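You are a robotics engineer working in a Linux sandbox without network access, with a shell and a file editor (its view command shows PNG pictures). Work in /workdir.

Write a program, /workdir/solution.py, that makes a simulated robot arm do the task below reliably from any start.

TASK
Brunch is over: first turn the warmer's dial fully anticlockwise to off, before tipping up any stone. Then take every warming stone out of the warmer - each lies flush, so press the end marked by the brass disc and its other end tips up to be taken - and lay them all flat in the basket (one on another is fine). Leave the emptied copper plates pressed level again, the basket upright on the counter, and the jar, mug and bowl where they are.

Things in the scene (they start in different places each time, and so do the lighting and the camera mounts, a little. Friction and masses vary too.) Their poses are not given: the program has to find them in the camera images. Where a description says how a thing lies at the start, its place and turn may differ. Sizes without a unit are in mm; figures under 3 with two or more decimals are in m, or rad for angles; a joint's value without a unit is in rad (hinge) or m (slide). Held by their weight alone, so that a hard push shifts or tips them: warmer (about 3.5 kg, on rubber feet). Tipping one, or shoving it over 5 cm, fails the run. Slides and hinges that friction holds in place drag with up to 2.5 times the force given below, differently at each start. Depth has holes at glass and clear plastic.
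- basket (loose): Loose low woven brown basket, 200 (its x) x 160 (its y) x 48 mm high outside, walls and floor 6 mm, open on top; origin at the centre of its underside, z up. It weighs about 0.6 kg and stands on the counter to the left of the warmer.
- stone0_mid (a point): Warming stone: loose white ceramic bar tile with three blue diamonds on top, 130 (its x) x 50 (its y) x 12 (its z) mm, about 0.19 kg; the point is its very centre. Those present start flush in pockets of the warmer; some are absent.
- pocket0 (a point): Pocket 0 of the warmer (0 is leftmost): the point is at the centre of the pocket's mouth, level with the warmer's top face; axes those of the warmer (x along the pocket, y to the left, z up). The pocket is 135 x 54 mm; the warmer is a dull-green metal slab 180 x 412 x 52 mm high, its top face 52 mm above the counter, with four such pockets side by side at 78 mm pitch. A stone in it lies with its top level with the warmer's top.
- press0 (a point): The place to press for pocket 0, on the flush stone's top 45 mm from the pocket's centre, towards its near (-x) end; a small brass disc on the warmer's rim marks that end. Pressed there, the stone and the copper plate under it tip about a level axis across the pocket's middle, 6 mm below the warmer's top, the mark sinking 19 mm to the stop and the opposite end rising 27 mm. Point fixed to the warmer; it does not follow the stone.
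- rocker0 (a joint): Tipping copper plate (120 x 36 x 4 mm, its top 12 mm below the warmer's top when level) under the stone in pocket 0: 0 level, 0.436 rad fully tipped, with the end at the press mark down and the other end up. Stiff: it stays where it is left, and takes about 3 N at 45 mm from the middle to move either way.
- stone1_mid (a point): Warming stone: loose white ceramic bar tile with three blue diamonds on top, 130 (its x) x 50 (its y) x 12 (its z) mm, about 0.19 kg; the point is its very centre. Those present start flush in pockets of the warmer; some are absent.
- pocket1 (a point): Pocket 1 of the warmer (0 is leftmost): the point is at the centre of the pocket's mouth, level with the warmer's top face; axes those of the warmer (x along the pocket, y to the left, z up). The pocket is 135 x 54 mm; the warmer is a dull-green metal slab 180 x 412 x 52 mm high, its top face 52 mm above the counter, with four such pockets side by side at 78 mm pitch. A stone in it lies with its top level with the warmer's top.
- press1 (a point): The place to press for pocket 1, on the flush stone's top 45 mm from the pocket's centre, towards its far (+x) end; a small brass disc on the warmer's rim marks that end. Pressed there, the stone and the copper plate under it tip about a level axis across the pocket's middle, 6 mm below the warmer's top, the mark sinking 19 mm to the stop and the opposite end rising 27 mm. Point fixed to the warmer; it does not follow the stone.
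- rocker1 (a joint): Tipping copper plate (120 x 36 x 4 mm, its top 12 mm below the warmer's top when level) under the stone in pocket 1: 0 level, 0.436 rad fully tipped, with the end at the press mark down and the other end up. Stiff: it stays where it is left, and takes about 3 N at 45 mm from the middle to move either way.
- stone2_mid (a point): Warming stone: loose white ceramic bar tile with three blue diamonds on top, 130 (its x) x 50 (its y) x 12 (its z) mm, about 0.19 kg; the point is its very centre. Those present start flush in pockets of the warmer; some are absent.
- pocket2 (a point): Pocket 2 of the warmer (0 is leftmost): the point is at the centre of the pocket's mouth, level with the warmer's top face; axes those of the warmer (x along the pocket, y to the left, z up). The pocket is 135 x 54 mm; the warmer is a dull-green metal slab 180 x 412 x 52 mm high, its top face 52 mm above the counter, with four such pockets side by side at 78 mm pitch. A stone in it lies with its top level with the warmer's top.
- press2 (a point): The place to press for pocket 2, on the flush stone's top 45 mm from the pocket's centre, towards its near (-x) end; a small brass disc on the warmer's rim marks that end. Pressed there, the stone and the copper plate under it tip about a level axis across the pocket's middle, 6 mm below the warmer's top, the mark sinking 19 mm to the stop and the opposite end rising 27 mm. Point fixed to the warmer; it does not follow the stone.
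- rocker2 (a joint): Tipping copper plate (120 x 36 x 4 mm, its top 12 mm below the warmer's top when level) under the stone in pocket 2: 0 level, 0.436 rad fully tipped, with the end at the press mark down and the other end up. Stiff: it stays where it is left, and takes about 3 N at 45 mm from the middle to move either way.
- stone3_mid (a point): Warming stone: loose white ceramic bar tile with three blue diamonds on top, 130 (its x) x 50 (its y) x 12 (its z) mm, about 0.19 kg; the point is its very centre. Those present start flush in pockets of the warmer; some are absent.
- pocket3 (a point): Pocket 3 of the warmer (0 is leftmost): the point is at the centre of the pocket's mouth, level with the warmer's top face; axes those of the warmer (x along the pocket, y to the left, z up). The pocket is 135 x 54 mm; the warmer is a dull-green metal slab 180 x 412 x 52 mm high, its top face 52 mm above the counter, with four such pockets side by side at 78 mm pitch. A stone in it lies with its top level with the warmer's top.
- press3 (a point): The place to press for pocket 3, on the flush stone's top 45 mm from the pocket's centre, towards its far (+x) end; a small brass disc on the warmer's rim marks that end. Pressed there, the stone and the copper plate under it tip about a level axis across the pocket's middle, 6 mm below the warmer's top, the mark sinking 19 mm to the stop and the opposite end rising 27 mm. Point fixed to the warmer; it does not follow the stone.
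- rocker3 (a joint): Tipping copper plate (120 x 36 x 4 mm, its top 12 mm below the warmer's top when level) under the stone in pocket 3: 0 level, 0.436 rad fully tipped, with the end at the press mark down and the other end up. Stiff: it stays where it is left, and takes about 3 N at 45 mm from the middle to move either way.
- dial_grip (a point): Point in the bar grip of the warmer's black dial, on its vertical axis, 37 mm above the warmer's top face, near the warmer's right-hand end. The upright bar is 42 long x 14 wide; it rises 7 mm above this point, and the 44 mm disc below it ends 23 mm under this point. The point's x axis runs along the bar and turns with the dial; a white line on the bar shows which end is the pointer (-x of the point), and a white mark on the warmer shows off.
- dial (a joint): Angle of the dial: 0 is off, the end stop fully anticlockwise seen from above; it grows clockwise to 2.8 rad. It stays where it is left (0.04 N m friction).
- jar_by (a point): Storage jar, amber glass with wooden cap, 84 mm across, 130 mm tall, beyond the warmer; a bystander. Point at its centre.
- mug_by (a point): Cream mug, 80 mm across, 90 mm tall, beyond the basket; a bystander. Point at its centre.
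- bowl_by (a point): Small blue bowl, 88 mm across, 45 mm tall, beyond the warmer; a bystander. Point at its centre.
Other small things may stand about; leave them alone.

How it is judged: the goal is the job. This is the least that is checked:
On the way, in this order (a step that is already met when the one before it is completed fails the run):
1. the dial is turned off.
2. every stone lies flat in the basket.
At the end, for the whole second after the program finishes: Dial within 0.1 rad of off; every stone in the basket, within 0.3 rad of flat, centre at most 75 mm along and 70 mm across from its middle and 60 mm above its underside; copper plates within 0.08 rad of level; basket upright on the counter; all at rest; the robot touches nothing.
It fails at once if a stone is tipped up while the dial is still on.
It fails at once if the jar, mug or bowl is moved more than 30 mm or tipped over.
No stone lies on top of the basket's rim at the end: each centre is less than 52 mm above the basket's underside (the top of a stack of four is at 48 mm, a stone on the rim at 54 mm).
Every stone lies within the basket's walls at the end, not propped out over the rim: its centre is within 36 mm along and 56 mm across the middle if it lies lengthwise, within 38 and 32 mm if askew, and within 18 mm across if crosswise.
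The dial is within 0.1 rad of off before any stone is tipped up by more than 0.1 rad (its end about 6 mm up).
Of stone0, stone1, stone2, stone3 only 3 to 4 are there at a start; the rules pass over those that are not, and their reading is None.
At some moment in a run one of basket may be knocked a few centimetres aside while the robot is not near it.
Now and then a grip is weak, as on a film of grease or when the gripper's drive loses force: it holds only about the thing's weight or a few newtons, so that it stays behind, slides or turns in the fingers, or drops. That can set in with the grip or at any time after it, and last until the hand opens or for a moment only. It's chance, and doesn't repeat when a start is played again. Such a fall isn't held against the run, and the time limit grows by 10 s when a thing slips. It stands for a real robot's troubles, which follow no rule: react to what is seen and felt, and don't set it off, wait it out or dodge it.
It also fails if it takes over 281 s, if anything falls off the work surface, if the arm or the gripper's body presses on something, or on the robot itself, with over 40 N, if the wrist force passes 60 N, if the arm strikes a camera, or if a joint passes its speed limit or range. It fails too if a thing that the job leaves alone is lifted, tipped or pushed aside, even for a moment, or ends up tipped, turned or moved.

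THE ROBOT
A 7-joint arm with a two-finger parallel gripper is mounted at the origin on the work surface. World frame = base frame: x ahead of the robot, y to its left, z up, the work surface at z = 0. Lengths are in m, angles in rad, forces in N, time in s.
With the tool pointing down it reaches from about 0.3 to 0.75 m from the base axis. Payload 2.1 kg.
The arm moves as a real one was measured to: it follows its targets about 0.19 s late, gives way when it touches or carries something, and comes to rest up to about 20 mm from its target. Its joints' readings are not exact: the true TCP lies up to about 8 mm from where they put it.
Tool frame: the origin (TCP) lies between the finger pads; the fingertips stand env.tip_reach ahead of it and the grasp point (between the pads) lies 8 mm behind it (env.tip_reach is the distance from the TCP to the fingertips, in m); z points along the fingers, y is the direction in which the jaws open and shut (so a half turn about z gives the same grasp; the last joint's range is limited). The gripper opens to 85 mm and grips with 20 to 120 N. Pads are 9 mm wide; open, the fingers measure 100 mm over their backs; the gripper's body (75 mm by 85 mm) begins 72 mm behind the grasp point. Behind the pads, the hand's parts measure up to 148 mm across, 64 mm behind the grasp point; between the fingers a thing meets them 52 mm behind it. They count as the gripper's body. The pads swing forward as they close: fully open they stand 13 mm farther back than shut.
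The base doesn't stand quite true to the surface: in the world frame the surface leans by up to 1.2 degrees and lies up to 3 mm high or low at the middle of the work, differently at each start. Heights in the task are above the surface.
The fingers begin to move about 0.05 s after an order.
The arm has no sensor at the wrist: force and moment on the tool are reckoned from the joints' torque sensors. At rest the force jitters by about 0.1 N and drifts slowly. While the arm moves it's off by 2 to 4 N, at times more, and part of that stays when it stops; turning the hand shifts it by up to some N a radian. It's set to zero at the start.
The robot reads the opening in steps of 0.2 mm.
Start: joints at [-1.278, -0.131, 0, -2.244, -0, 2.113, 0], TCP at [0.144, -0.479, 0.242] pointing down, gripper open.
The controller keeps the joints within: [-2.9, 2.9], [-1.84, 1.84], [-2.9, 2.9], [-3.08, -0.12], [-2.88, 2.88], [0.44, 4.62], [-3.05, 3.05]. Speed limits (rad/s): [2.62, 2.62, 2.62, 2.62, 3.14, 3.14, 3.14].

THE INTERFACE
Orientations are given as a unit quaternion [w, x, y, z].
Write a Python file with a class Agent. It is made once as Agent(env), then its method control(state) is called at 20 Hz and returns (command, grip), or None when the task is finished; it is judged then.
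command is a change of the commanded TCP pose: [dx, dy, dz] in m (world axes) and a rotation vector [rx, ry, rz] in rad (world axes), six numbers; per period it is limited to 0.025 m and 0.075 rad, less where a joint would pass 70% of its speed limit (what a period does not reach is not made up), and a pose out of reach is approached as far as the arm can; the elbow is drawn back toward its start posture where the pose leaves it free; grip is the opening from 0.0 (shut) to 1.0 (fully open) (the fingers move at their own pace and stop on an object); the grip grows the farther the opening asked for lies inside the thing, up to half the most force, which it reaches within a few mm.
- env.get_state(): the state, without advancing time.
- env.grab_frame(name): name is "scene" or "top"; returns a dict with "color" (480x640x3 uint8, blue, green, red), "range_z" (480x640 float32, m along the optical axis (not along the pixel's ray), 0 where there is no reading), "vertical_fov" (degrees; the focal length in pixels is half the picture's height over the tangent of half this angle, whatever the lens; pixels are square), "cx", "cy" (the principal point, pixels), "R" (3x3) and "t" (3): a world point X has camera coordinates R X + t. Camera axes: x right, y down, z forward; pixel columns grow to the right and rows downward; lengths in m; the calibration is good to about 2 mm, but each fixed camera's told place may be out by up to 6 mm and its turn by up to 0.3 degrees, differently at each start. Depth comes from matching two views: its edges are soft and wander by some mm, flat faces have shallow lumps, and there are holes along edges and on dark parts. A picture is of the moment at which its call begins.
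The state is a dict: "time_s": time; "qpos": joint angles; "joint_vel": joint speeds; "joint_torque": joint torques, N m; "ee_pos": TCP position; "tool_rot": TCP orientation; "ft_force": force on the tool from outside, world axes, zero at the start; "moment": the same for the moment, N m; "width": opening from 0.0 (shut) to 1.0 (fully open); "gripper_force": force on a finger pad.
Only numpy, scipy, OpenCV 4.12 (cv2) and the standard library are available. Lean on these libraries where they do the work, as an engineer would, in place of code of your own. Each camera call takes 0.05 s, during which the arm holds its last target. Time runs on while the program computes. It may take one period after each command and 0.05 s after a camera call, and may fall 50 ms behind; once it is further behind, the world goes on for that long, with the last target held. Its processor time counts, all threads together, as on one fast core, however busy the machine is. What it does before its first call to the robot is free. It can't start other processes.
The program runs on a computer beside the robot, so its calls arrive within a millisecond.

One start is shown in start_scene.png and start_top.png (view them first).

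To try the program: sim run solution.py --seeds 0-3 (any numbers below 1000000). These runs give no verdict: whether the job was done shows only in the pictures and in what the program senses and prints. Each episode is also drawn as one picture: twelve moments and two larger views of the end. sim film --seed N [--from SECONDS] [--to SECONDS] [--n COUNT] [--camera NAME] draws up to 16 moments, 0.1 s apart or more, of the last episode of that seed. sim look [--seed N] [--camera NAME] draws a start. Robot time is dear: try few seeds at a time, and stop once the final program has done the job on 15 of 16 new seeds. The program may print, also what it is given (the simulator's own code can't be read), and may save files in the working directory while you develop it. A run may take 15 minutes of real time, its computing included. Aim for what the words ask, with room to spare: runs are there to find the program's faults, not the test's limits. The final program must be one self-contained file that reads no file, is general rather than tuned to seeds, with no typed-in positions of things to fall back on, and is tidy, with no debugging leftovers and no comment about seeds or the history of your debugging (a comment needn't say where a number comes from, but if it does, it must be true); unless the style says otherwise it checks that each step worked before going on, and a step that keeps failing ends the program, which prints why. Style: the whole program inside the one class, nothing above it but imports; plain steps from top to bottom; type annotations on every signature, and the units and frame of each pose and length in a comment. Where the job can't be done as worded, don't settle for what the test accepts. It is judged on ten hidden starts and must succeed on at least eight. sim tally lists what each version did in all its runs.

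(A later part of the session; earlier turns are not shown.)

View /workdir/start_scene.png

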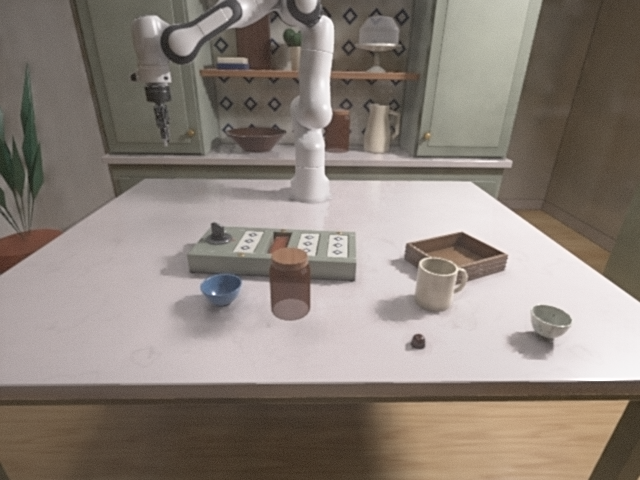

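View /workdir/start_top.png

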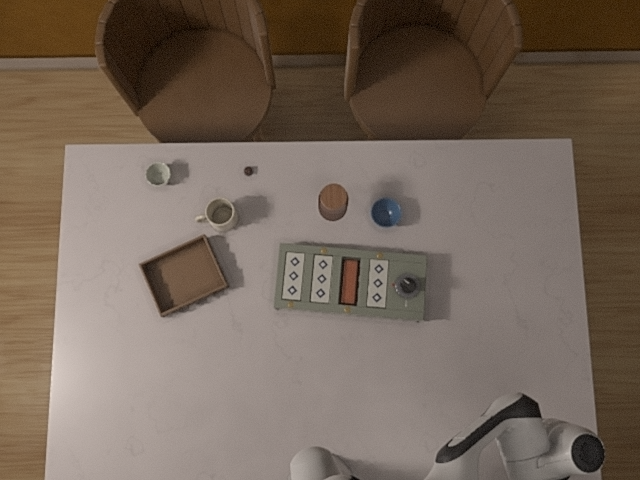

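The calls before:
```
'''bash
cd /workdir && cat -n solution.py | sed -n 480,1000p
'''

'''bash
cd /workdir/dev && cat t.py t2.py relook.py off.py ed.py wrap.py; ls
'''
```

```text
   480	
   481	    def choose_spot(self) -> tuple[np.ndarray, float]:
   482	        """Centre (m, counter frame) and yaw for the next stone: on a topmost one, or on the floor if short of room."""
   483	        pile = [stone for stone in self.stones if self.lies_in_basket(stone)]
   484	        on_floor = self.BASKET_WALL + self.STONE_THICK / 2  # m above the counter
   485	        options = [] if pile else [(-1.0, np.array([*self.basket[:2], on_floor]), self.basket[2])]
   486	        for stone in pile:
   487	            if stone.centre[2] > max(other.centre[2] for other in pile) - 0.006:
   488	                place = np.array([*stone.centre[:2], stone.yaw])
   489	                inward = np.clip(self.to_local(place, self.basket[:2]), [-0.010, -0.005], [0.010, 0.005])
   490	                centre = np.array([*self.to_counter(place, inward), stone.centre[2] + self.STONE_THICK])
   491	                yaw = stone.yaw + np.clip(np.sin(2 * (self.basket[2] - stone.yaw)) / 2, -0.08, 0.08)
   492	                options.append((-self.wall_room(centre, yaw, 0.043), centre, yaw))
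   493	        if min(options, key=itemgetter(0))[0] > -0.008:
   494	            stone_room = cv2.distanceTransform(1 - self.stone_mask, cv2.DIST_L2, 3) * self.CELL
   495	            footprint = np.mgrid[-0.065:0.066:0.013, -0.035:0.036:0.014].reshape(2, -1).T  # m, stone's frame
   496	            for x, y in np.mgrid[-0.048:0.049:0.006, -0.030:0.031:0.006].reshape(2, -1).T:  # m, basket frame
   497	                centre = np.array([*self.to_counter(self.basket, np.array([x, y])), on_floor])
   498	                for yaw in (self.basket[2], self.basket[2] + np.pi / 2):
   499	                    points = self.to_counter(np.array([*centre[:2], yaw]), footprint)
   500	                    room = self.sample(stone_room, points, on_floor).min()
   501	                    if room > 0.002:
   502	                        options.append((-min(room, self.wall_room(centre, yaw, 0.043)), centre, yaw))
   503	        return min(options, key=itemgetter(0))[1:]
   504	
   505	    def free_spot(self) -> np.ndarray:
   506	        """A point of bare counter (m, counter frame) in easy reach with room all round it, near the hand."""
   507	        taken = cv2.morphologyEx((self.height > 0.009).astype(np.uint8), cv2.MORPH_OPEN, np.ones((3, 3)))
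   508	        room = cv2.distanceTransform(1 - taken, cv2.DIST_L2, 3) * self.CELL
   509	        reach = np.linalg.norm(self.grid, axis=2)
   510	        merit = np.minimum(room, 0.130) - 0.05 * np.linalg.norm(self.grid - self.target[:2], axis=2)
   511	        merit[(reach < 0.36) | (reach > 0.64) | (self.grid[..., 0] < 0.20) | (self.grid[..., 1] < -0.25)] = -1.0
   512	        return np.array([*self.grid.reshape(-1, 2)[np.argmax(merit)], 0.0])
   513	
   514	    # ---------------------------------------------------------------- Seeing
   515	
   516	    def survey(self) -> None:
   517	        """Finds the counter's plane, then everything on it."""
   518	        _, points, _ = self.photograph("top", 2)
   519	        points = points[::4, ::4].reshape(-1, 3)  # m, world frame, as the counter frame is not set yet
   520	        points = points[(np.abs(points[:, 0] - 0.55) < 0.35) & (np.abs(points[:, 1]) < 0.55)]
   521	        terms = np.column_stack([points[:, :2], np.ones(len(points))])
   522	        plane = np.zeros(3)
   523	        for band in (0.030, 0.015, 0.010):
   524	            near = np.abs(points[:, 2] - terms @ plane) < band
   525	            plane = np.linalg.lstsq(terms[near], points[near, 2], rcond=None)[0]
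   526	        self.level = Rotation.from_rotvec([plane[1], -plane[0], 0.0])
   527	        self.counter_origin = np.array([0.0, 0.0, plane[2]])
   528	        self.park = self.tip()
   529	        self.target = self.pose(self.park, self.hand_rotation().as_euler("xyz")[2])
   530	        self.renew_plan(2)
   531	        self.warmer = self.find_slab()
   532	        self.look(12)
   533	        known = self.inside(self.warmer, self.WARMER_HALF + 0.015) | self.inside(self.basket, self.BASKET_HALF + 0.02)
   534	        standing = ((self.height > 0.012) | (np.abs(self.redness) > 0.28)) & ~known
   535	        standing = cv2.morphologyEx(standing.astype(np.uint8), cv2.MORPH_OPEN, np.ones((3, 3)))
   536	        self.clutter = (cv2.dilate(standing, np.ones((7, 7))) > 0) & ~known
   537	        self.brown_clutter = (cv2.dilate(self.redness, np.ones((3, 3))) > 0.28) & ~known
   538	        solid = self.clutter & (self.height > 0.018) & (self.height < 0.200) & (self.grid[..., 0] > 0.30)
   539	        self.bystanders = self.lift(self.grid[solid], self.height[solid])
   540	        self.lumps = self.find_lumps()
   541	        self.look()
   542	        self.stone_count = sum(self.pocket_of(stone) is not None for stone in self.stones)
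   543	        if self.stone_count < 3:
   544	            raise RuntimeError(f"only {self.stone_count} stones were found in the warmer")
   545	
   546	    def find_lumps(self) -> np.ndarray:
   547	        """The top camera's lasting height errors, read off the faces whose height is known."""
   548	        error = self.height.copy()
   549	        error[self.inside(self.warmer, self.WARMER_HALF)] -= self.WARMER_TOP
   550	        error[self.inside(self.basket, self.BASKET_HALF)] -= self.BASKET_WALL
   551	        flat = cv2.erode((np.abs(error) < 0.010).astype(np.float32), np.ones((7, 7)))
   552	        return cv2.GaussianBlur(error * flat, (0, 0), 2.5) / np.maximum(cv2.GaussianBlur(flat, (0, 0), 2.5), 0.3)
   553	
   554	    def photograph(self, camera: str, count: int) -> tuple[np.ndarray, np.ndarray, dict[str, Any]]:
   555	        """Averages some frames. Returns colour, each pixel's point (m, counter frame, NaN in holes) and the camera."""
   556	        frames = [self.env.grab_frame(camera) for _ in range(count)]
   557	        frame = frames[-1]
   558	        colour = sum(f["color"].astype(np.float32) for f in frames) / count
   559	        readings = sum((f["range_z"] > 0).astype(np.float32) for f in frames)
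   560	        depth = sum(f["range_z"] for f in frames) / np.where(readings > 0, readings, np.nan)
   561	        focal = 240 / np.tan(np.radians(frame["vertical_fov"]) / 2)
   562	        rotation = frame["R"] @ self.level.as_matrix()  # counter axes to camera axes
   563	        shift = frame["R"] @ self.counter_origin + frame["t"]
   564	        columns, rows = np.meshgrid((np.arange(640) - frame["cx"]) / focal, (np.arange(480) - frame["cy"]) / focal)
   565	        points = (np.dstack([columns * depth, rows * depth, depth]) - shift) @ rotation
   566	        lens = np.array([[focal, 0.0, frame["cx"]], [0.0, focal, frame["cy"]], [0.0, 0.0, 1.0]])
   567	        return colour, points, {"projection": lens @ np.column_stack([rotation, shift]), "eye": -rotation.T @ shift}
   568	
   569	    def look(self, frames: int = 6) -> None:
   570	        """Finds the warmer, basket and stones afresh. A basket that is sliding blurs, so it may take a few tries."""
   571	        for _ in range(5):
   572	            self.last_redness = {camera: self.glance(camera)[1] for camera in ("top", "scene")}
   573	            self.renew_plan(frames)
   574	            self.warmer = self.find_discs()
   575	            basket = self.find_basket()
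   576	            if basket is not None:
   577	                self.basket = basket
   578	                self.stones = self.find_stones()
   579	                return
   580	        raise RuntimeError("the basket was not found")
   581	
   582	    def renew_plan(self, frames: int) -> None:
   583	        """Fills the plan view's layers from that many frames of the top camera."""
   584	        colour, points, camera = self.photograph("top", frames)
   585	        self.eye = camera["eye"]
   586	        plan_to_counter = np.array([[self.CELL, 0, self.PLAN_CORNER[0]], [0, self.CELL, self.PLAN_CORNER[1]],
   587	                                    [0, 0, self.PLAN_HEIGHT], [0, 0, 1]])
   588	        warp = (camera["projection"] @ plan_to_counter, self.PLAN_SIZE, None, cv2.INTER_LINEAR | cv2.WARP_INVERSE_MAP)
   589	        valid = np.isfinite(points[..., 2]).astype(np.float32)
   590	        height = cv2.GaussianBlur(np.nan_to_num(points[..., 2]).astype(np.float32), (0, 0), 0.9)
   591	        height /= np.maximum(cv2.GaussianBlur(valid, (0, 0), 0.9), 1e-3)
   592	        self.height = cv2.warpPerspective(height, *warp) - self.lumps
   593	        colour = cv2.warpPerspective(colour, *warp)
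   594	        colour /= np.median(colour[::4, ::4][np.abs(self.height[::4, ::4]) < 0.005], axis=0)
   595	        self.brightness = colour.mean(axis=2)  # the counter's is 1
   596	        self.redness, self.greenness = self.tints(colour)
   597	
   598	    @staticmethod
   599	    def tints(colour: np.ndarray) -> tuple[np.ndarray, np.ndarray]:
   600	        """Redness and greenness of a picture whose counter is (1, 1, 1); shadows hardly change them."""
   601	        blue, green, red = cv2.split(np.log(cv2.GaussianBlur(colour, (0, 0), 0.7) + 0.03))
   602	        return red - blue, green - (red + blue) / 2
   603	
   604	    def find_slab(self) -> np.ndarray:
   605	        """The warmer's rough place, from the outline of a raised face of its size."""
   606	        slab = ((self.height > 0.034) & (self.height < 0.110)).astype(np.uint8)
   607	        cv2.drawContours(slab, cv2.findContours(slab, cv2.RETR_EXTERNAL, cv2.CHAIN_APPROX_SIMPLE)[0], -1, 1, cv2.FILLED)
   608	        slab = cv2.morphologyEx(slab, cv2.MORPH_OPEN, cv2.getStructuringElement(cv2.MORPH_ELLIPSE, (21, 21)))
   609	        for outline in cv2.findContours(slab, cv2.RETR_EXTERNAL, cv2.CHAIN_APPROX_SIMPLE)[0]:
   610	            place, size = self.fit_box(outline)
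   611	            if np.all(np.abs(size[::-1] - 2 * self.WARMER_HALF) < 0.040):
   612	                return np.array([*place[:2], place[2] % np.pi - np.pi / 2])
   613	        raise RuntimeError("the warmer was not found")
   614	
   615	    def find_discs(self) -> np.ndarray:
   616	        """The warmer's exact place, from the brass discs near where they were last thought to be."""
   617	        place = self.warmer
   618	        discs = np.column_stack([np.array(self.MARKED_END) * self.DISC_X, self.POCKET_Y])  # m, warmer frame
   619	        brass = np.clip(self.redness - 0.15, 0.0, None) * (self.greenness > 0.0)
   620	        cells, weights = self.grid[brass > 0], brass[brass > 0]
   621	        for radius in (0.016, 0.010, 0.008, 0.008):  # m
   622	            local = self.to_local(place, cells)  # m, warmer frame
   623	            local[np.abs(local[:, 0]) < 0.067] = np.inf  # copper, not brass
   624	            near = [weights * (np.linalg.norm(local - disc, axis=1) < radius) for disc in discs]
   625	            seen = [i for i in range(4) if near[i].sum() > 1.0]
   626	            if len(seen) < 3:
   627	                break
   628	            found = np.array([np.average(cells, axis=0, weights=near[i]) for i in seen])
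   629	            model = discs[seen] - discs[seen].mean(axis=0)
   630	            yaw = np.angle(np.vdot(model @ [1, 1j], found @ [1, 1j]))
   631	            place = np.array([*self.to_counter(np.array([*found.mean(axis=0), yaw]), -discs[seen].mean(axis=0)), yaw])
   632	        return place
   633	
   634	    def find_basket(self) -> np.ndarray | None:
   635	        """The basket's place, from its brown outline less the outer walls that the camera sees at a slant."""
   636	        brown = (self.redness > 0.28) & (np.abs(self.height - 0.025) < 0.045)
   637	        brown &= ~self.brown_clutter & ~self.inside(self.warmer, self.WARMER_HALF)
   638	        brown = cv2.morphologyEx(brown.astype(np.uint8), cv2.MORPH_OPEN, np.ones((3, 3)))
   639	        pieces = cv2.findContours(brown, cv2.RETR_EXTERNAL, cv2.CHAIN_APPROX_SIMPLE)[0]
   640	        # A fallen stone may cut the brown in two, so failing one piece of the right size, all are taken together.
   641	        for outline in (*pieces, np.concatenate(pieces)) if pieces else ():
   642	            place, size = self.fit_box(outline)
   643	            if np.all(np.abs(size - 2 * self.BASKET_HALF) < 0.020):
   644	                shrink = self.PLAN_HEIGHT / self.eye[2]  # of the underside in the plan, toward the camera
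   645	                slant = self.to_local(place, self.eye[:2]) * shrink  # m, basket frame
   646	                wall_seen = np.sign(slant) * np.maximum(np.abs(slant) - shrink * self.BASKET_HALF, 0.0)
   647	                return np.array([*self.to_counter(place, -wall_seen / 2), place[2]])
   648	        return None
   649	
   650	    def fit_box(self, outline: np.ndarray) -> tuple[np.ndarray, np.ndarray]:
   651	        """Place (yaw along the long side) and [length, width] (m) of the box round an outline in the plan."""
   652	        middle, size, degrees = cv2.minAreaRect(outline)
   653	        yaw = np.radians(degrees) + (np.pi / 2 if size[0] < size[1] else 0.0)
   654	        return np.array([*(np.array(middle) * self.CELL + self.PLAN_CORNER), yaw]), np.sort(size)[::-1] * self.CELL
   655	
   656	    def read_dial(self) -> float:
   657	        """The dial's angle from off, clockwise: the direction in which a bright line runs along the bar's top."""
   658	        angles = np.arange(-0.4, 3.1, 0.02)
   659	        ray = np.stack(np.meshgrid(np.arange(0.007, 0.0181, 0.001), [-0.0045, 0.0, 0.0045]), axis=2)  # m, bar's frame
   660	        centre = self.to_counter(self.warmer, self.DIAL_XY)  # m, counter frame
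   661	        ridges = []
   662	        for angle in angles:
   663	            points = self.to_counter(np.array([*centre, self.warmer[2] + np.pi - angle]), ray.reshape(-1, 2))
   664	            right, line, left = self.sample(self.brightness, points, self.DIAL_TOP).reshape(3, -1)
   665	            ridges.append(np.mean(line - np.maximum(left, right)))
   666	        return float(angles[np.argmax(ridges)])
   667	
   668	    def make_stone_templates(self) -> tuple[list[tuple[float, float]], np.ndarray]:
   669	        """(yaw, length in the plan) of each look a stone may have, and weights for its outline and its diamonds."""
   670	        offsets = np.arange(-self.PATCH, self.PATCH + 1) * self.CELL
   671	        cells = np.dstack(np.meshgrid(offsets, offsets)).reshape(-1, 2)
   672	        shapes, templates = [], []
   673	        for length in (0.130, 0.120, 0.108, 0.090, 0.070):
   674	            scale = length / self.STONE_LENGTH
   675	            for yaw in np.radians(np.arange(0, 180, 2)):
   676	                along, across = np.abs(self.to_local(np.array([0.0, 0.0, yaw]), cells)).T
   677	                outside = np.maximum(along - length / 2, across - self.STONE_WIDTH / 2)  # m beyond the outline
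   678	                outline = -outside * np.exp(-(outside / 0.005) ** 2)
   679	                inner, outer = np.maximum(outline, 0.0), np.maximum(-outline, 0.0)
   680	                outline = (inner / inner.sum() - outer / outer.sum()) * scale ** 0.5
< truncated lines 202-287 >
...eep]
   767	        if len(profile) < 40:
   768	            return self.hand_pitch() + self.held_pitch
   769	        forward, up, _, _ = cv2.fitLine(profile.astype(np.float32), cv2.DIST_WELSCH, 0.008, 1e-4, 1e-3).ravel()
   770	        pitch = float(np.arctan2(up * np.sign(forward), abs(forward)))
   771	        if abs(pitch) > 1.0 and abs(self.held_centre[0]) > 0.010:  # the longer end is the one that hangs down
   772	            pitch = (pitch * -np.sign(self.held_centre[0]) % np.pi) * -np.sign(self.held_centre[0])
   773	        return pitch
   774	
   775	    def lift(self, seen: np.ndarray, heights: np.ndarray) -> np.ndarray:
   776	        """The points at the given heights that the plan shows at the xy points seen (all m, counter frame)."""
   777	        stretch = (self.eye[2] - heights) / (self.eye[2] - self.PLAN_HEIGHT)
   778	        return np.column_stack([self.eye[:2] + (seen - self.eye[:2]) * stretch[:, None], heights])
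   779	
   780	    def sample(self, layer: np.ndarray, points: np.ndarray, height: float) -> np.ndarray:
   781	        """Reads a layer of the plan where it shows the given xy points at the given height (m, counter frame)."""
   782	        seen = self.eye[:2] + (points - self.eye[:2]) * (self.eye[2] - self.PLAN_HEIGHT) / (self.eye[2] - height)
   783	        cells = ((seen - self.PLAN_CORNER) / self.CELL).astype(np.float32)
   784	        return cv2.remap(layer, cells[None], None, cv2.INTER_LINEAR)[0]
   785	
   786	    def inside(self, place: np.ndarray, half: np.ndarray) -> np.ndarray:
   787	        """The cells of the plan within a box of the given place and half sizes (m)."""
   788	        corners = self.to_counter(place, half * [[1, 1], [1, -1], [-1, -1], [-1, 1]])
   789	        mask = np.zeros(self.grid.shape[:2], np.uint8)
   790	        cv2.fillConvexPoly(mask, np.round((corners - self.PLAN_CORNER) / self.CELL * 16).astype(np.int32), 1, shift=4)
   791	        return mask > 0
   792	
   793	    # ---------------------------------------------------------------- Moving
   794	
   795	    def send(self, pose: np.ndarray, trim: np.ndarray | float = 0.0) -> Step:
   796	        """One period's command: on to a new target pose, with a change of trim."""
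   797	        turn, last_turn = self.rotation(pose), self.rotation(self.target)
   798	        tip_offset = [0.0, 0.0, self.env.tip_reach]  # m, hand frame
   799	        shift = pose[:3] - turn.apply(tip_offset) - self.target[:3] + last_turn.apply(tip_offset)
   800	        command = np.concatenate([shift, (turn * last_turn.inv()).as_rotvec()]) + trim
   801	        self.trim = self.trim + trim
   802	        self.target = pose
   803	        self.recent_targets.append(pose)
   804	        yield self.level.apply(command.reshape(2, 3)).ravel(), self.opening / self.FULL_OPENING
   805	
   806	    def feedback(self) -> np.ndarray:
   807	        """The change of trim that draws the hand toward where, given its lag, it should be by now."""
   808	        due = self.recent_targets[0]
   809	        if np.linalg.norm(self.target[:3] - due[:3]) > 0.015 or np.abs(self.target[3:] - due[3:]).max() > 0.03:
   810	            return np.zeros(6)
   811	        error = np.concatenate([due[:3] - self.tip(), (self.rotation(due) * self.hand_rotation().inv()).as_rotvec()])
   812	        return np.clip(error, -0.008, 0.008) * [0.14, 0.14, 0.14, 0.1, 0.1, 0.1]
   813	
   814	    def move(self, goal: np.ndarray, pace: float = 1.0) -> Step:
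   815	        """Moves to a pose in a straight line."""
   816	        yield from self.follow(np.linspace(self.target, goal, 20), pace)
   817	
   818	    def rise(self, height: float, pace: float = 1.0) -> Step:
   819	        """Goes straight up to at least that height (m above the counter)."""
   820	        goal = self.target.copy()
   821	        goal[2] = max(height, self.tip()[2], goal[2])
   822	        if goal[2] > self.target[2] + 0.002:
   823	            yield from self.follow(np.linspace(self.target, goal, 20), pace)
   824	
   825	    def travel(self, goal: np.ndarray, height: float = TRAVEL_HEIGHT) -> Step:
   826	        """Goes up to height (m above the counter; a long way, the travel height), swings round and down to a pose."""
   827	        start = self.target
   828	        across = np.linspace(start, goal, 40)
   829	        reach = np.linspace(np.hypot(*start[:2]), np.hypot(*goal[:2]), 40)
   830	        if np.linalg.norm(goal[:2] - start[:2]) > 0.19:
   831	            height = max(height, self.TRAVEL_HEIGHT)
   832	            reach -= max(reach.mean() - 0.56, 0.0) * np.sin(np.linspace(0.0, np.pi, 40))  # away from the bystanders
   833	        bearing = np.linspace(np.arctan2(start[1], start[0]), np.arctan2(goal[1], goal[0]), 40)
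   834	        across[:, 0], across[:, 1] = reach * np.cos(bearing), reach * np.sin(bearing)
   835	        across[:, 2] = np.linspace(max(start[2], height), max(goal[2], height), 40)
   836	        yield from self.follow(np.concatenate([[start], across, np.linspace(across[-1], goal, 20)]), 1.0)
   837	
   838	    def follow(self, path: np.ndarray, pace: float) -> Step:
   839	        """Runs along a chain of poses at a share of full speed, easing in and out and round corners."""
   840	        steps = np.diff(path, axis=0)
   841	        swing = np.diff(np.arctan2(path[:, 1], path[:, 0]))
   842	        to_go = np.linalg.norm(path[1:, :3] - path[-1, :3], axis=1)
   843	        lift_speed = np.where(steps[:, 2] < 0, np.minimum(0.05 + 3.0 * to_go, 0.22), 0.22)  # m/s; the arm overshoots
   844	        times = np.max([np.linalg.norm(steps[:, :2], axis=1) / 0.42, np.abs(steps[:, 2]) / lift_speed, np.abs(swing),
   845	                        np.linalg.norm(steps[:, 3:], axis=1) / 1.3, np.abs(swing - steps[:, 5]) / 1.6], axis=0) / pace
   846	        times = np.concatenate([[0.0], np.cumsum(times + 1e-9)])
   847	        ticks = np.arange(-6, times[-1] / self.PERIOD + 7) * self.PERIOD
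   848	        window = np.hanning(9)[1:-1]
   849	        poses = [np.convolve(np.interp(ticks, times, column), window / window.sum(), "valid") for column in path.T]
   850	        rest_force = self.state["ft_force"]
   851	        fade = 0.25 if np.linalg.norm(steps[:, :3], axis=1).sum() > 0.030 else 0.0  # a trim suits one spot only
   852	        for pose in np.array(poses).T[1:]:
   853	            yield from self.send(pose, -fade * self.trim)
   854	            force = np.linalg.norm(self.state["ft_force"])
   855	            if force > 30.0 and force > np.linalg.norm(rest_force) + 8.0:
   856	                yield from self.ease_off()
   857	                raise self.Setback(f"the hand ran into something with {force:.0f} N")
   858	
   859	    def settle(self, sideways: float, upright: float = 0.008) -> Step:
   860	        """Works the arm's sticking joints until the hand is that near (m) to its target, sideways and in height."""
   861	        calm = 0
   862	        rest_force = self.state["ft_force"]
   863	        for _ in range(50):
   864	            error = self.target[:3] - self.tip()
   865	            excess = max(np.hypot(*error[:2]) - sideways, abs(error[2]) - upright)
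   866	            calm = calm + 1 if excess < 0.0 else 0
   867	            if calm == 4:
   868	                return
   869	            if np.linalg.norm(self.state["ft_force"] - rest_force) > 15.0:
   870	                break
   871	            trim = self.feedback()
   872	            trim[2] *= abs(error[2]) > upright / 2
   873	            yield from self.send(self.target, trim)
   874	        if excess > 0.003:
   875	            yield from self.ease_off()
   876	            raise self.Setback(f"the hand stays {np.linalg.norm(error) * 1000:.0f} mm from its target")
   877	
   878	    def feel(self, direction: np.ndarray, distance: float, speed: float = 0.025, force: float = 3.0) -> Step:
   879	        """Creeps along a direction at speed (m/s) for up to distance (m); returns whether force (N) stopped it."""
   880	        along = np.concatenate([direction, np.zeros(3)])
   881	        start, rest_force = self.tip(), self.state["ft_force"]
   882	        empty = self.state["gripper_force"] < 0.5  # then the pads feel a touch more truly than the joints do
   883	        for _ in range(int((distance + 0.030) / speed / self.PERIOD)):
   884	            trim = self.feedback()
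   885	            yield from self.send(self.target + along * speed * self.PERIOD, trim - along * (along @ trim))
   886	            push = (rest_force - self.state["ft_force"]) @ direction
   887	            if push > force + 3.0 * empty or (empty and self.state["gripper_force"] > force / 2):
   888	                return True
   889	            if (self.tip() - start) @ direction > distance:
   890	                break
   891	        return False
   892	
   893	    def ease_off(self) -> Step:
   894	        """Draws the command back to where the hand is."""
   895	        for pose in np.linspace(self.target, [*self.tip(), *self.target[3:]], 5)[1:]:
   896	            yield from self.send(pose, -0.4 * self.trim * [0, 0, 1, 0, 0, 0])
   897	
   898	    def hold(self, duration: float) -> Step:
   899	        """Keeps the command as it is for a duration (s)."""
   900	        for _ in range(round(duration / self.PERIOD)):
   901	            yield from self.send(self.target)
   902	
   903	    def set_jaws(self, opening: float) -> Step:
   904	        """Asks for an opening (m) and waits until the fingers have stopped."""
   905	        self.opening = opening
   906	        yield from self.hold(0.15)
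   907	        for _ in range(30):
   908	            gap = self.jaw_gap()
   909	            yield from self.hold(0.10)
   910	            if abs(self.jaw_gap() - gap) < 0.0003:
   911	                return
   912	
   913	    def correct_hand(self, error: np.ndarray) -> None:
   914	        """Takes a newly felt error (m, counter axes) out of the hand's readings, without moving it."""
   915	        self.hand_error = self.hand_error + error
   916	        self.target = self.target - [*error, 0.0, 0.0, 0.0]
   917	        self.recent_targets.extend([self.target] * 5)
   918	
   919	    # ---------------------------------------------------------------- Geometry
   920	
   921	    def tip(self) -> np.ndarray:
   922	        """Where the shut fingertips are (m, counter frame)."""
   923	        tcp = self.level.inv().apply(self.state["ee_pos"] - self.counter_origin) - self.hand_error
   924	        return tcp + self.hand_rotation().apply([0.0, 0.0, self.env.tip_reach])
   925	
   926	    def hand_rotation(self) -> Rotation:
   927	        """Turns hand axes into counter axes, as measured."""
   928	        return self.level.inv() * Rotation.from_quat(np.roll(self.state["tool_rot"], -1))
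   929	
   930	    def hand_yaw(self) -> float:
   931	        """The measured yaw (rad, counter frame), on the same turn as the target's."""
   932	        return self.target[5] + (self.hand_rotation() * self.rotation(self.target).inv()).as_rotvec()[2]
   933	
   934	    def hand_pitch(self) -> float:
   935	        """The measured pitch (rad, counter frame)."""
   936	        return -self.hand_rotation().as_euler("xyz")[1]
   937	
   938	    def jaw_gap(self) -> float:
   939	        """The measured opening (m)."""
   940	        return self.state["width"] * self.FULL_OPENING
   941	
   942	    @staticmethod
   943	    def pad_retreat(opening: float) -> float:
   944	        """How far (m) behind their shut position the fingertips are at an opening (m): they swing on an arc."""
   945	        return 0.057 - np.sqrt(0.057 ** 2 - (opening / 2 - 0.006) ** 2)
   946	
   947	    def handy_yaw(self, yaw: float, point: np.ndarray) -> float:
   948	        """Of the yaws half turns apart for a grasp at point (m, counter frame), the nearest the wrist allows."""
   949	        yaws = yaw + np.pi * np.arange(-3, 4)
   950	        yaws = yaws[np.abs(np.arctan2(point[1], point[0]) - yaws) <= 2.4]
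   951	        return float(yaws[np.argmin(np.abs(yaws - self.target[5]))])
   952	
   953	    def effort(self, pose: np.ndarray) -> float:
   954	        """The turn of the hand to a leaning pose, with penalties for poses that the arm can hardly take."""
   955	        reach, bearing = np.hypot(*pose[:2]), np.arctan2(pose[1], pose[0])
   956	        outward, leftward = pose[4] * np.cos(pose[5] - bearing), pose[4] * np.sin(pose[5] - bearing)  # rad of lean
   957	        bend = 1.7 * (reach - 0.23) - outward  # rad, about the angle of the hand to the forearm
   958	        last_joint = bearing - pose[5] - np.arctan2(leftward, bend)
   959	        strains = (abs(last_joint) - 2.5, 0.3 - np.hypot(bend, leftward), 3 * (reach - 0.28 * outward - 0.72))
   960	        return abs(pose[5] - self.target[5]) + 40 * sum(max(strain, 0.0) for strain in strains)
   961	
   962	    @staticmethod
   963	    def pose(point: Any, yaw: float, pitch: float = 0.0) -> np.ndarray:
   964	        """The pose with the fingertips at point (m, counter frame)."""
   965	        return np.array([*point, 0.0, pitch, yaw])
   966	
   967	    @staticmethod
   968	    def rotation(pose: np.ndarray) -> Rotation:
   969	        """Turns hand axes into counter axes."""
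   970	        return Rotation.from_euler("xyz", [np.pi + pose[3], -pose[4], pose[5]])
   971	
   972	    def on_warmer(self, x: float, y: float, z: float) -> np.ndarray:
   973	        """A point (m) from the warmer frame into the counter frame."""
   974	        return np.array([*self.to_counter(self.warmer, np.array([x, y])), z])
   975	
   976	    def pocket_point(self, pocket: int, x: float, height: float) -> np.ndarray:
   977	        """The point (m, counter frame) x along a pocket and height above the top as felt (m, warmer frame)."""
   978	        y = self.POCKET_Y[pocket]
   979	        return self.on_warmer(x, y, self.WARMER_TOP + self.top_slope * (y - self.FEEL_Y) + height)
   980	
   981	    @staticmethod
   982	    def to_counter(place: np.ndarray, points: np.ndarray) -> np.ndarray:
   983	        """xy points (m) from the frame of a place into the counter frame."""
   984	        cos, sin = np.cos(place[2]), np.sin(place[2])
   985	        return points @ np.array([[cos, sin], [-sin, cos]]) + place[:2]
   986	
   987	    @staticmethod
   988	    def to_local(place: np.ndarray, points: np.ndarray) -> np.ndarray:
   989	        """xy points (m) from the counter frame into the frame of a place."""
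   990	        cos, sin = np.cos(place[2]), np.sin(place[2])
   991	        return (points - place[:2]) @ np.array([[cos, -sin], [sin, cos]])
   992	
   993	    def beyond(self, place: np.ndarray, half: np.ndarray, points: np.ndarray) -> np.ndarray:
   994	        """How far (m) xy points (m, counter frame) lie outside a box of that place and half sizes (m)."""
   995	        return np.max(np.abs(self.to_local(place, points)) - half, axis=-1)
```

```text
from off import *
import glob
ims=[]
for p in sorted(glob.glob('f_*.pkl'))+sorted(glob.glob('s?.pkl')):
    st,fr=pickle.load(open(p,'rb')); a=Agent(Env(fr)); a.state=st
    try: a.survey()
    except Exception as e: print(p,'FAIL',e); continue
    rough=a.find_slab()-a.warmer
    print(p,a.warmer,'rough',rough,a.basket,'dial',round(a.read_dial(),2),[a.pocket_of(s) for s in a.stones],all(s.whole for s in a.stones),'by',round(a.beyond(a.warmer,a.WARMER_HALF,a.bystanders[:,:2]).min(),3),round(a.beyond(a.basket,a.BASKET_HALF,a.bystanders[:,:2]).min(),3),round(a.bystanders[:,0].min(),2))
    im=draw(a).copy(); c=a.to_counter(a.warmer,a.DIAL_XY)
    X,Y=np.meshgrid(np.linspace(.04,-.04,120),np.linspace(.04,-.04,120),indexing='ij'); pts=a.to_counter(np.r_[c,a.warmer[2]],np.c_[X.ravel(),Y.ravel()])
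    d=np.dstack([np.clip(a.sample(a.brightness,pts,.096).reshape(120,120)*260,0,255)]*3).astype('u1'); g=a.read_dial()
    cv2.line(d,(int(60-35*np.sin(g)),int(60+35*np.cos(g))),(int(60-58*np.sin(g)),int(60+58*np.cos(g))),(0,0,255),2)
    im=cv2.resize(im,None,fx=.5,fy=.5,interpolation=3); im[-120:,-120:]=d; ims.append(im)
cv2.imwrite('a.png',np.vstack([np.hstack(ims[i:i+4]) for i in range(0,24,4)]))
from off import *
import glob
ims=[]
for p in ['f_136537.pkl','f_366675.pkl']:
    st,fr=pickle.load(open(p,'rb')); a=Agent(Env(fr)); a.state=st
    try: a.survey()
    except Exception as e: pass
    ims.append(np.clip(np.hstack([a.height*2500,a.brightness*170,a.redness*400+50,(a.redness>.28)*255,a.brown_clutter*255]),0,255).astype('u1'))
cv2.imwrite('a.png',np.vstack(ims))
for p in sorted(glob.glob('f_*.pkl')):
    st,fr=pickle.load(open(p,'rb')); a=Agent(Env(fr)); a.state=st
    try: a.survey()
    except Exception as e: continue
    m=a.inside(a.basket,a.BASKET_HALF-.004); ring=a.inside(a.basket,a.BASKET_HALF+.05)&~a.inside(a.basket,a.BASKET_HALF+.022)&~a.clutter&~a.inside(a.warmer,a.WARMER_HALF+.01)
    _,r,P=a.glance('scene'); k=(a.beyond(a.basket,a.BASKET_HALF,P[...,:2])<0)&(P[...,2]>.015)&(P[...,2]<.05)
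    print(p,np.percentile(a.redness[m],[2,20,50]),np.percentile(a.redness[ring],[50,99.5]),'scene',np.percentile(r[k],[20,50]))
from held import *
for d in sys.argv[1:]:
    a=load(d); ims=[]
    for p in sorted(glob.glob(d+'/*look.pkl'))[2:]:
        put(a,p); a.look(); print(p,a.warmer,a.basket,'vol',round(a.stones_in_basket(),2)); ims.append(draw(a))
        for t in a.stones:
            k=a.pocket_of(t)
            if k is None or abs(t.pitch)>.15: print('         stone',k,'in' if a.lies_in_basket(t) else 'OUT',a.to_local(a.basket,t.centre[:2]),np.array([t.centre[2],np.sin(t.yaw-a.basket[2]),t.pitch,t.roll]),t.whole)
    while len(ims)%2: ims.append(ims[0]*0)
    cv2.imwrite('a.png',np.vstack([np.hstack(ims[i:i+2]) for i in range(0,len(ims),2)]))
import sys,pickle,time,numpy as np,cv2
sys.path.insert(0,'/workdir'); from solution import Agent
np.set_printoptions(precision=3,suppress=True,linewidth=200)
class Env:
    tip_reach=.011
    def __init__(s,fr): s.fr=fr; s.i=0
    def grab_frame(s,n): s.i+=1; return s.fr[n][s.i%len(s.fr[n])]
def draw(a):
    im=np.clip(np.dstack([a.brightness]*3)*170,0,255).astype('u1'); im[a.stone_mask>0,0]//=2
    im=cv2.resize(im,None,fx=2,fy=2)
    def box(p,h,c,z=.052):
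        q=a.to_counter(p,np.array(h)*[[1,1],[1,-1],[-1,-1],[-1,1]]); q=a.eye[:2]+(q-a.eye[:2])*(a.eye[2]-.052)/(a.eye[2]-z)
        cv2.polylines(im,[np.round(((q-a.PLAN_CORNER)/a.CELL*2+.5)*16).astype('i4')],True,c,1,cv2.LINE_AA,4)
    box(a.warmer,a.WARMER_HALF,(0,255,0)); box(a.basket,a.BASKET_HALF,(255,255,0),.048)
    for s in a.stones: box(np.r_[s.centre[:2],s.yaw],[.065*np.cos(s.pitch),.025],(0,0,255) if s.whole else (255,0,255),s.centre[2]+.006)
    return im.transpose(1,0,2)[::-1,::-1][60:660,60:980]
if __name__=='__main__':
  ims=[]
  for i in range(8):
    st,fr=pickle.load(open(f'/workdir/dev/s{i}.pkl','rb'))
    a=Agent(Env(fr)); a.state=st; a.survey(); t=time.process_time(); a.look(); t=time.process_time()-t
    print(i,a.warmer,a.basket,'dial',round(a.read_dial(),2),'t',round(t,2),a.basket_has_moved(),a.free_spot())
    for s in a.stones: print('   ',a.pocket_of(s),a.to_local(a.warmer,s.centre[:2]),np.array([s.centre[2],np.sin(s.yaw-a.warmer[2]),s.pitch,s.roll]),s.whole)
    ims.append(draw(a))
  cv2.imwrite('/workdir/dev/a.png',np.vstack([np.hstack(ims[i:i+2]) for i in range(0,6,2)]))
def edit(pairs,path='/workdir/solution.py'):
    s=open(path).read()
    for p in pairs:
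        if len(p)==2:
            assert s.count(p[0])==1,(s.count(p[0]),p[0]); s=s.replace(*p)
        else:
            assert s.count(p[0])==1,(s.count(p[0]),p[0]); a=s.index(p[0]); b=s.index(p[1],a); s=s[:a]+p[2]+s[b:]
    open(path,'w').write(s)
import sys,pickle,os,numpy as np,cv2
sys.path[:0]=['/workdir','/workdir/dev']
import solution
from off import draw
np.set_printoptions(precision=3,suppress=True,linewidth=200)
class Rec:
    def __init__(s,env): s.e=env; s.tip_reach=env.tip_reach; s.buf=[]
    def grab_frame(s,n):
        f=s.e.grab_frame(n); s.buf.append((n,f)); return f
class Agent(solution.Agent):
    def __init__(s,env):
        super().__init__(Rec(env)); s.dir=None; s.n=0; s.log=None
    def P(s,*a): print(f"{s.state['time_s']:6.1f}",*a)
    def control(s,st):
        r=super().control(st)
        if s.log: pickle.dump((st,s.tip(),s.target,s.opening),s.log); s.log.flush()
        return r
    def dump(s,kind,extra=None):
        if s.dir is None:
            s.dir=f"/workdir/dev/r{int(abs([f for n,f in s.env.buf if n=='top'][0]['t'][0])*1e7)}"; os.system; os.makedirs(s.dir,exist_ok=True); print(s.dir)
            for f in os.listdir(s.dir): os.remove(s.dir+'/'+f)
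            s.log=open(s.dir+'/log.pkl','wb')
        pickle.dump((s.state,s.env.buf,s.hand_error,s.target,extra),open(f'{s.dir}/{s.n:02d}_{kind}.pkl','wb')); s.env.buf=[]; s.n+=1
    def look(s,*a):
        try: super().look(*a)
        finally: s.dump('look')
        cv2.imwrite(f'{s.dir}/{s.n-1:02d}.jpg',draw(s))
        if s.n<2: return
        s.P('LOOK',s.n-1,'w',s.warmer,'b',s.basket,'dial',round(s.read_dial(),2),'vol',round(s.stones_in_basket(),2),'berr',s.basket_error)
        for t in s.stones:
            p=s.pocket_of(t)
            if p is None or abs(t.pitch)>.15: print('         stone',p,'in' if s.lies_in_basket(t) else 'OUT',s.to_local(s.basket,t.centre[:2]),np.array([t.centre[2],np.sin(t.yaw-s.basket[2]),t.pitch,t.roll]),t.whole)
    def correct_hand(s,e): super().correct_hand(e); s.P('hand_error',s.hand_error*1e3)
    def feel_slope(s): yield from super().feel_slope(); s.P('slope',s.top_slope)
    def press(s,p,x,st):
        r=yield from super().press(p,x,st); s.P('press',p,x,round(r*1e3,1)); return r
    def basket_has_moved(s):
        r=super().basket_has_moved(); s.dump('moved')
        return r
    def see_held_pitch(s):
        r=super().see_held_pitch(); s.dump('held',(s.held_centre,s.held_pitch)); s.P('held pitch',round(r,3),'gap',round(s.jaw_gap(),4),'F',round(s.state['gripper_force'],1)); return r
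    def set_jaws(s,o):
        a=s.tip(); yield from super().set_jaws(o)
        if VERB: s.P('jaws',o,round(s.jaw_gap(),4),round(s.state['gripper_force'],1),'tip',a,'shift',(s.tip()-a)*1e3,'q7',round(s.state['qpos'][6],2))
VERB=False
a.png
b.png
dyn.pkl
dyn.py
ed.py
f1.py
f2.py
f_124923.pkl
f_125758.pkl
f_131522.pkl
f_136537.pkl
f_140779.pkl
f_171513.pkl
f_197874.pkl
f_220251.pkl
f_222088.pkl
f_239881.pkl
f_294211.pkl
f_324474.pkl
f_366675.pkl
f_368129.pkl
f_38333.pkl
f_414592.pkl
f_426994.pkl
f_446896.pkl
f_451470.pkl
f_463497.pkl
f_467628.pkl
f_488065.pkl
f_520043.pkl
f_648037.pkl
fault.py
grab.py
held.py
off.py
p
p.py
pl.py
r202126
r212819
r254090
r280596
r31709
r461058
r72257
r85525
relook.py
s0.pkl
s1.pkl
s2.pkl
s3.pkl
s4.pkl
s5.pkl
s6.pkl
s7.pkl
t.py
t2.py
v1.py
v2.py
v3.py
wrap.py
```

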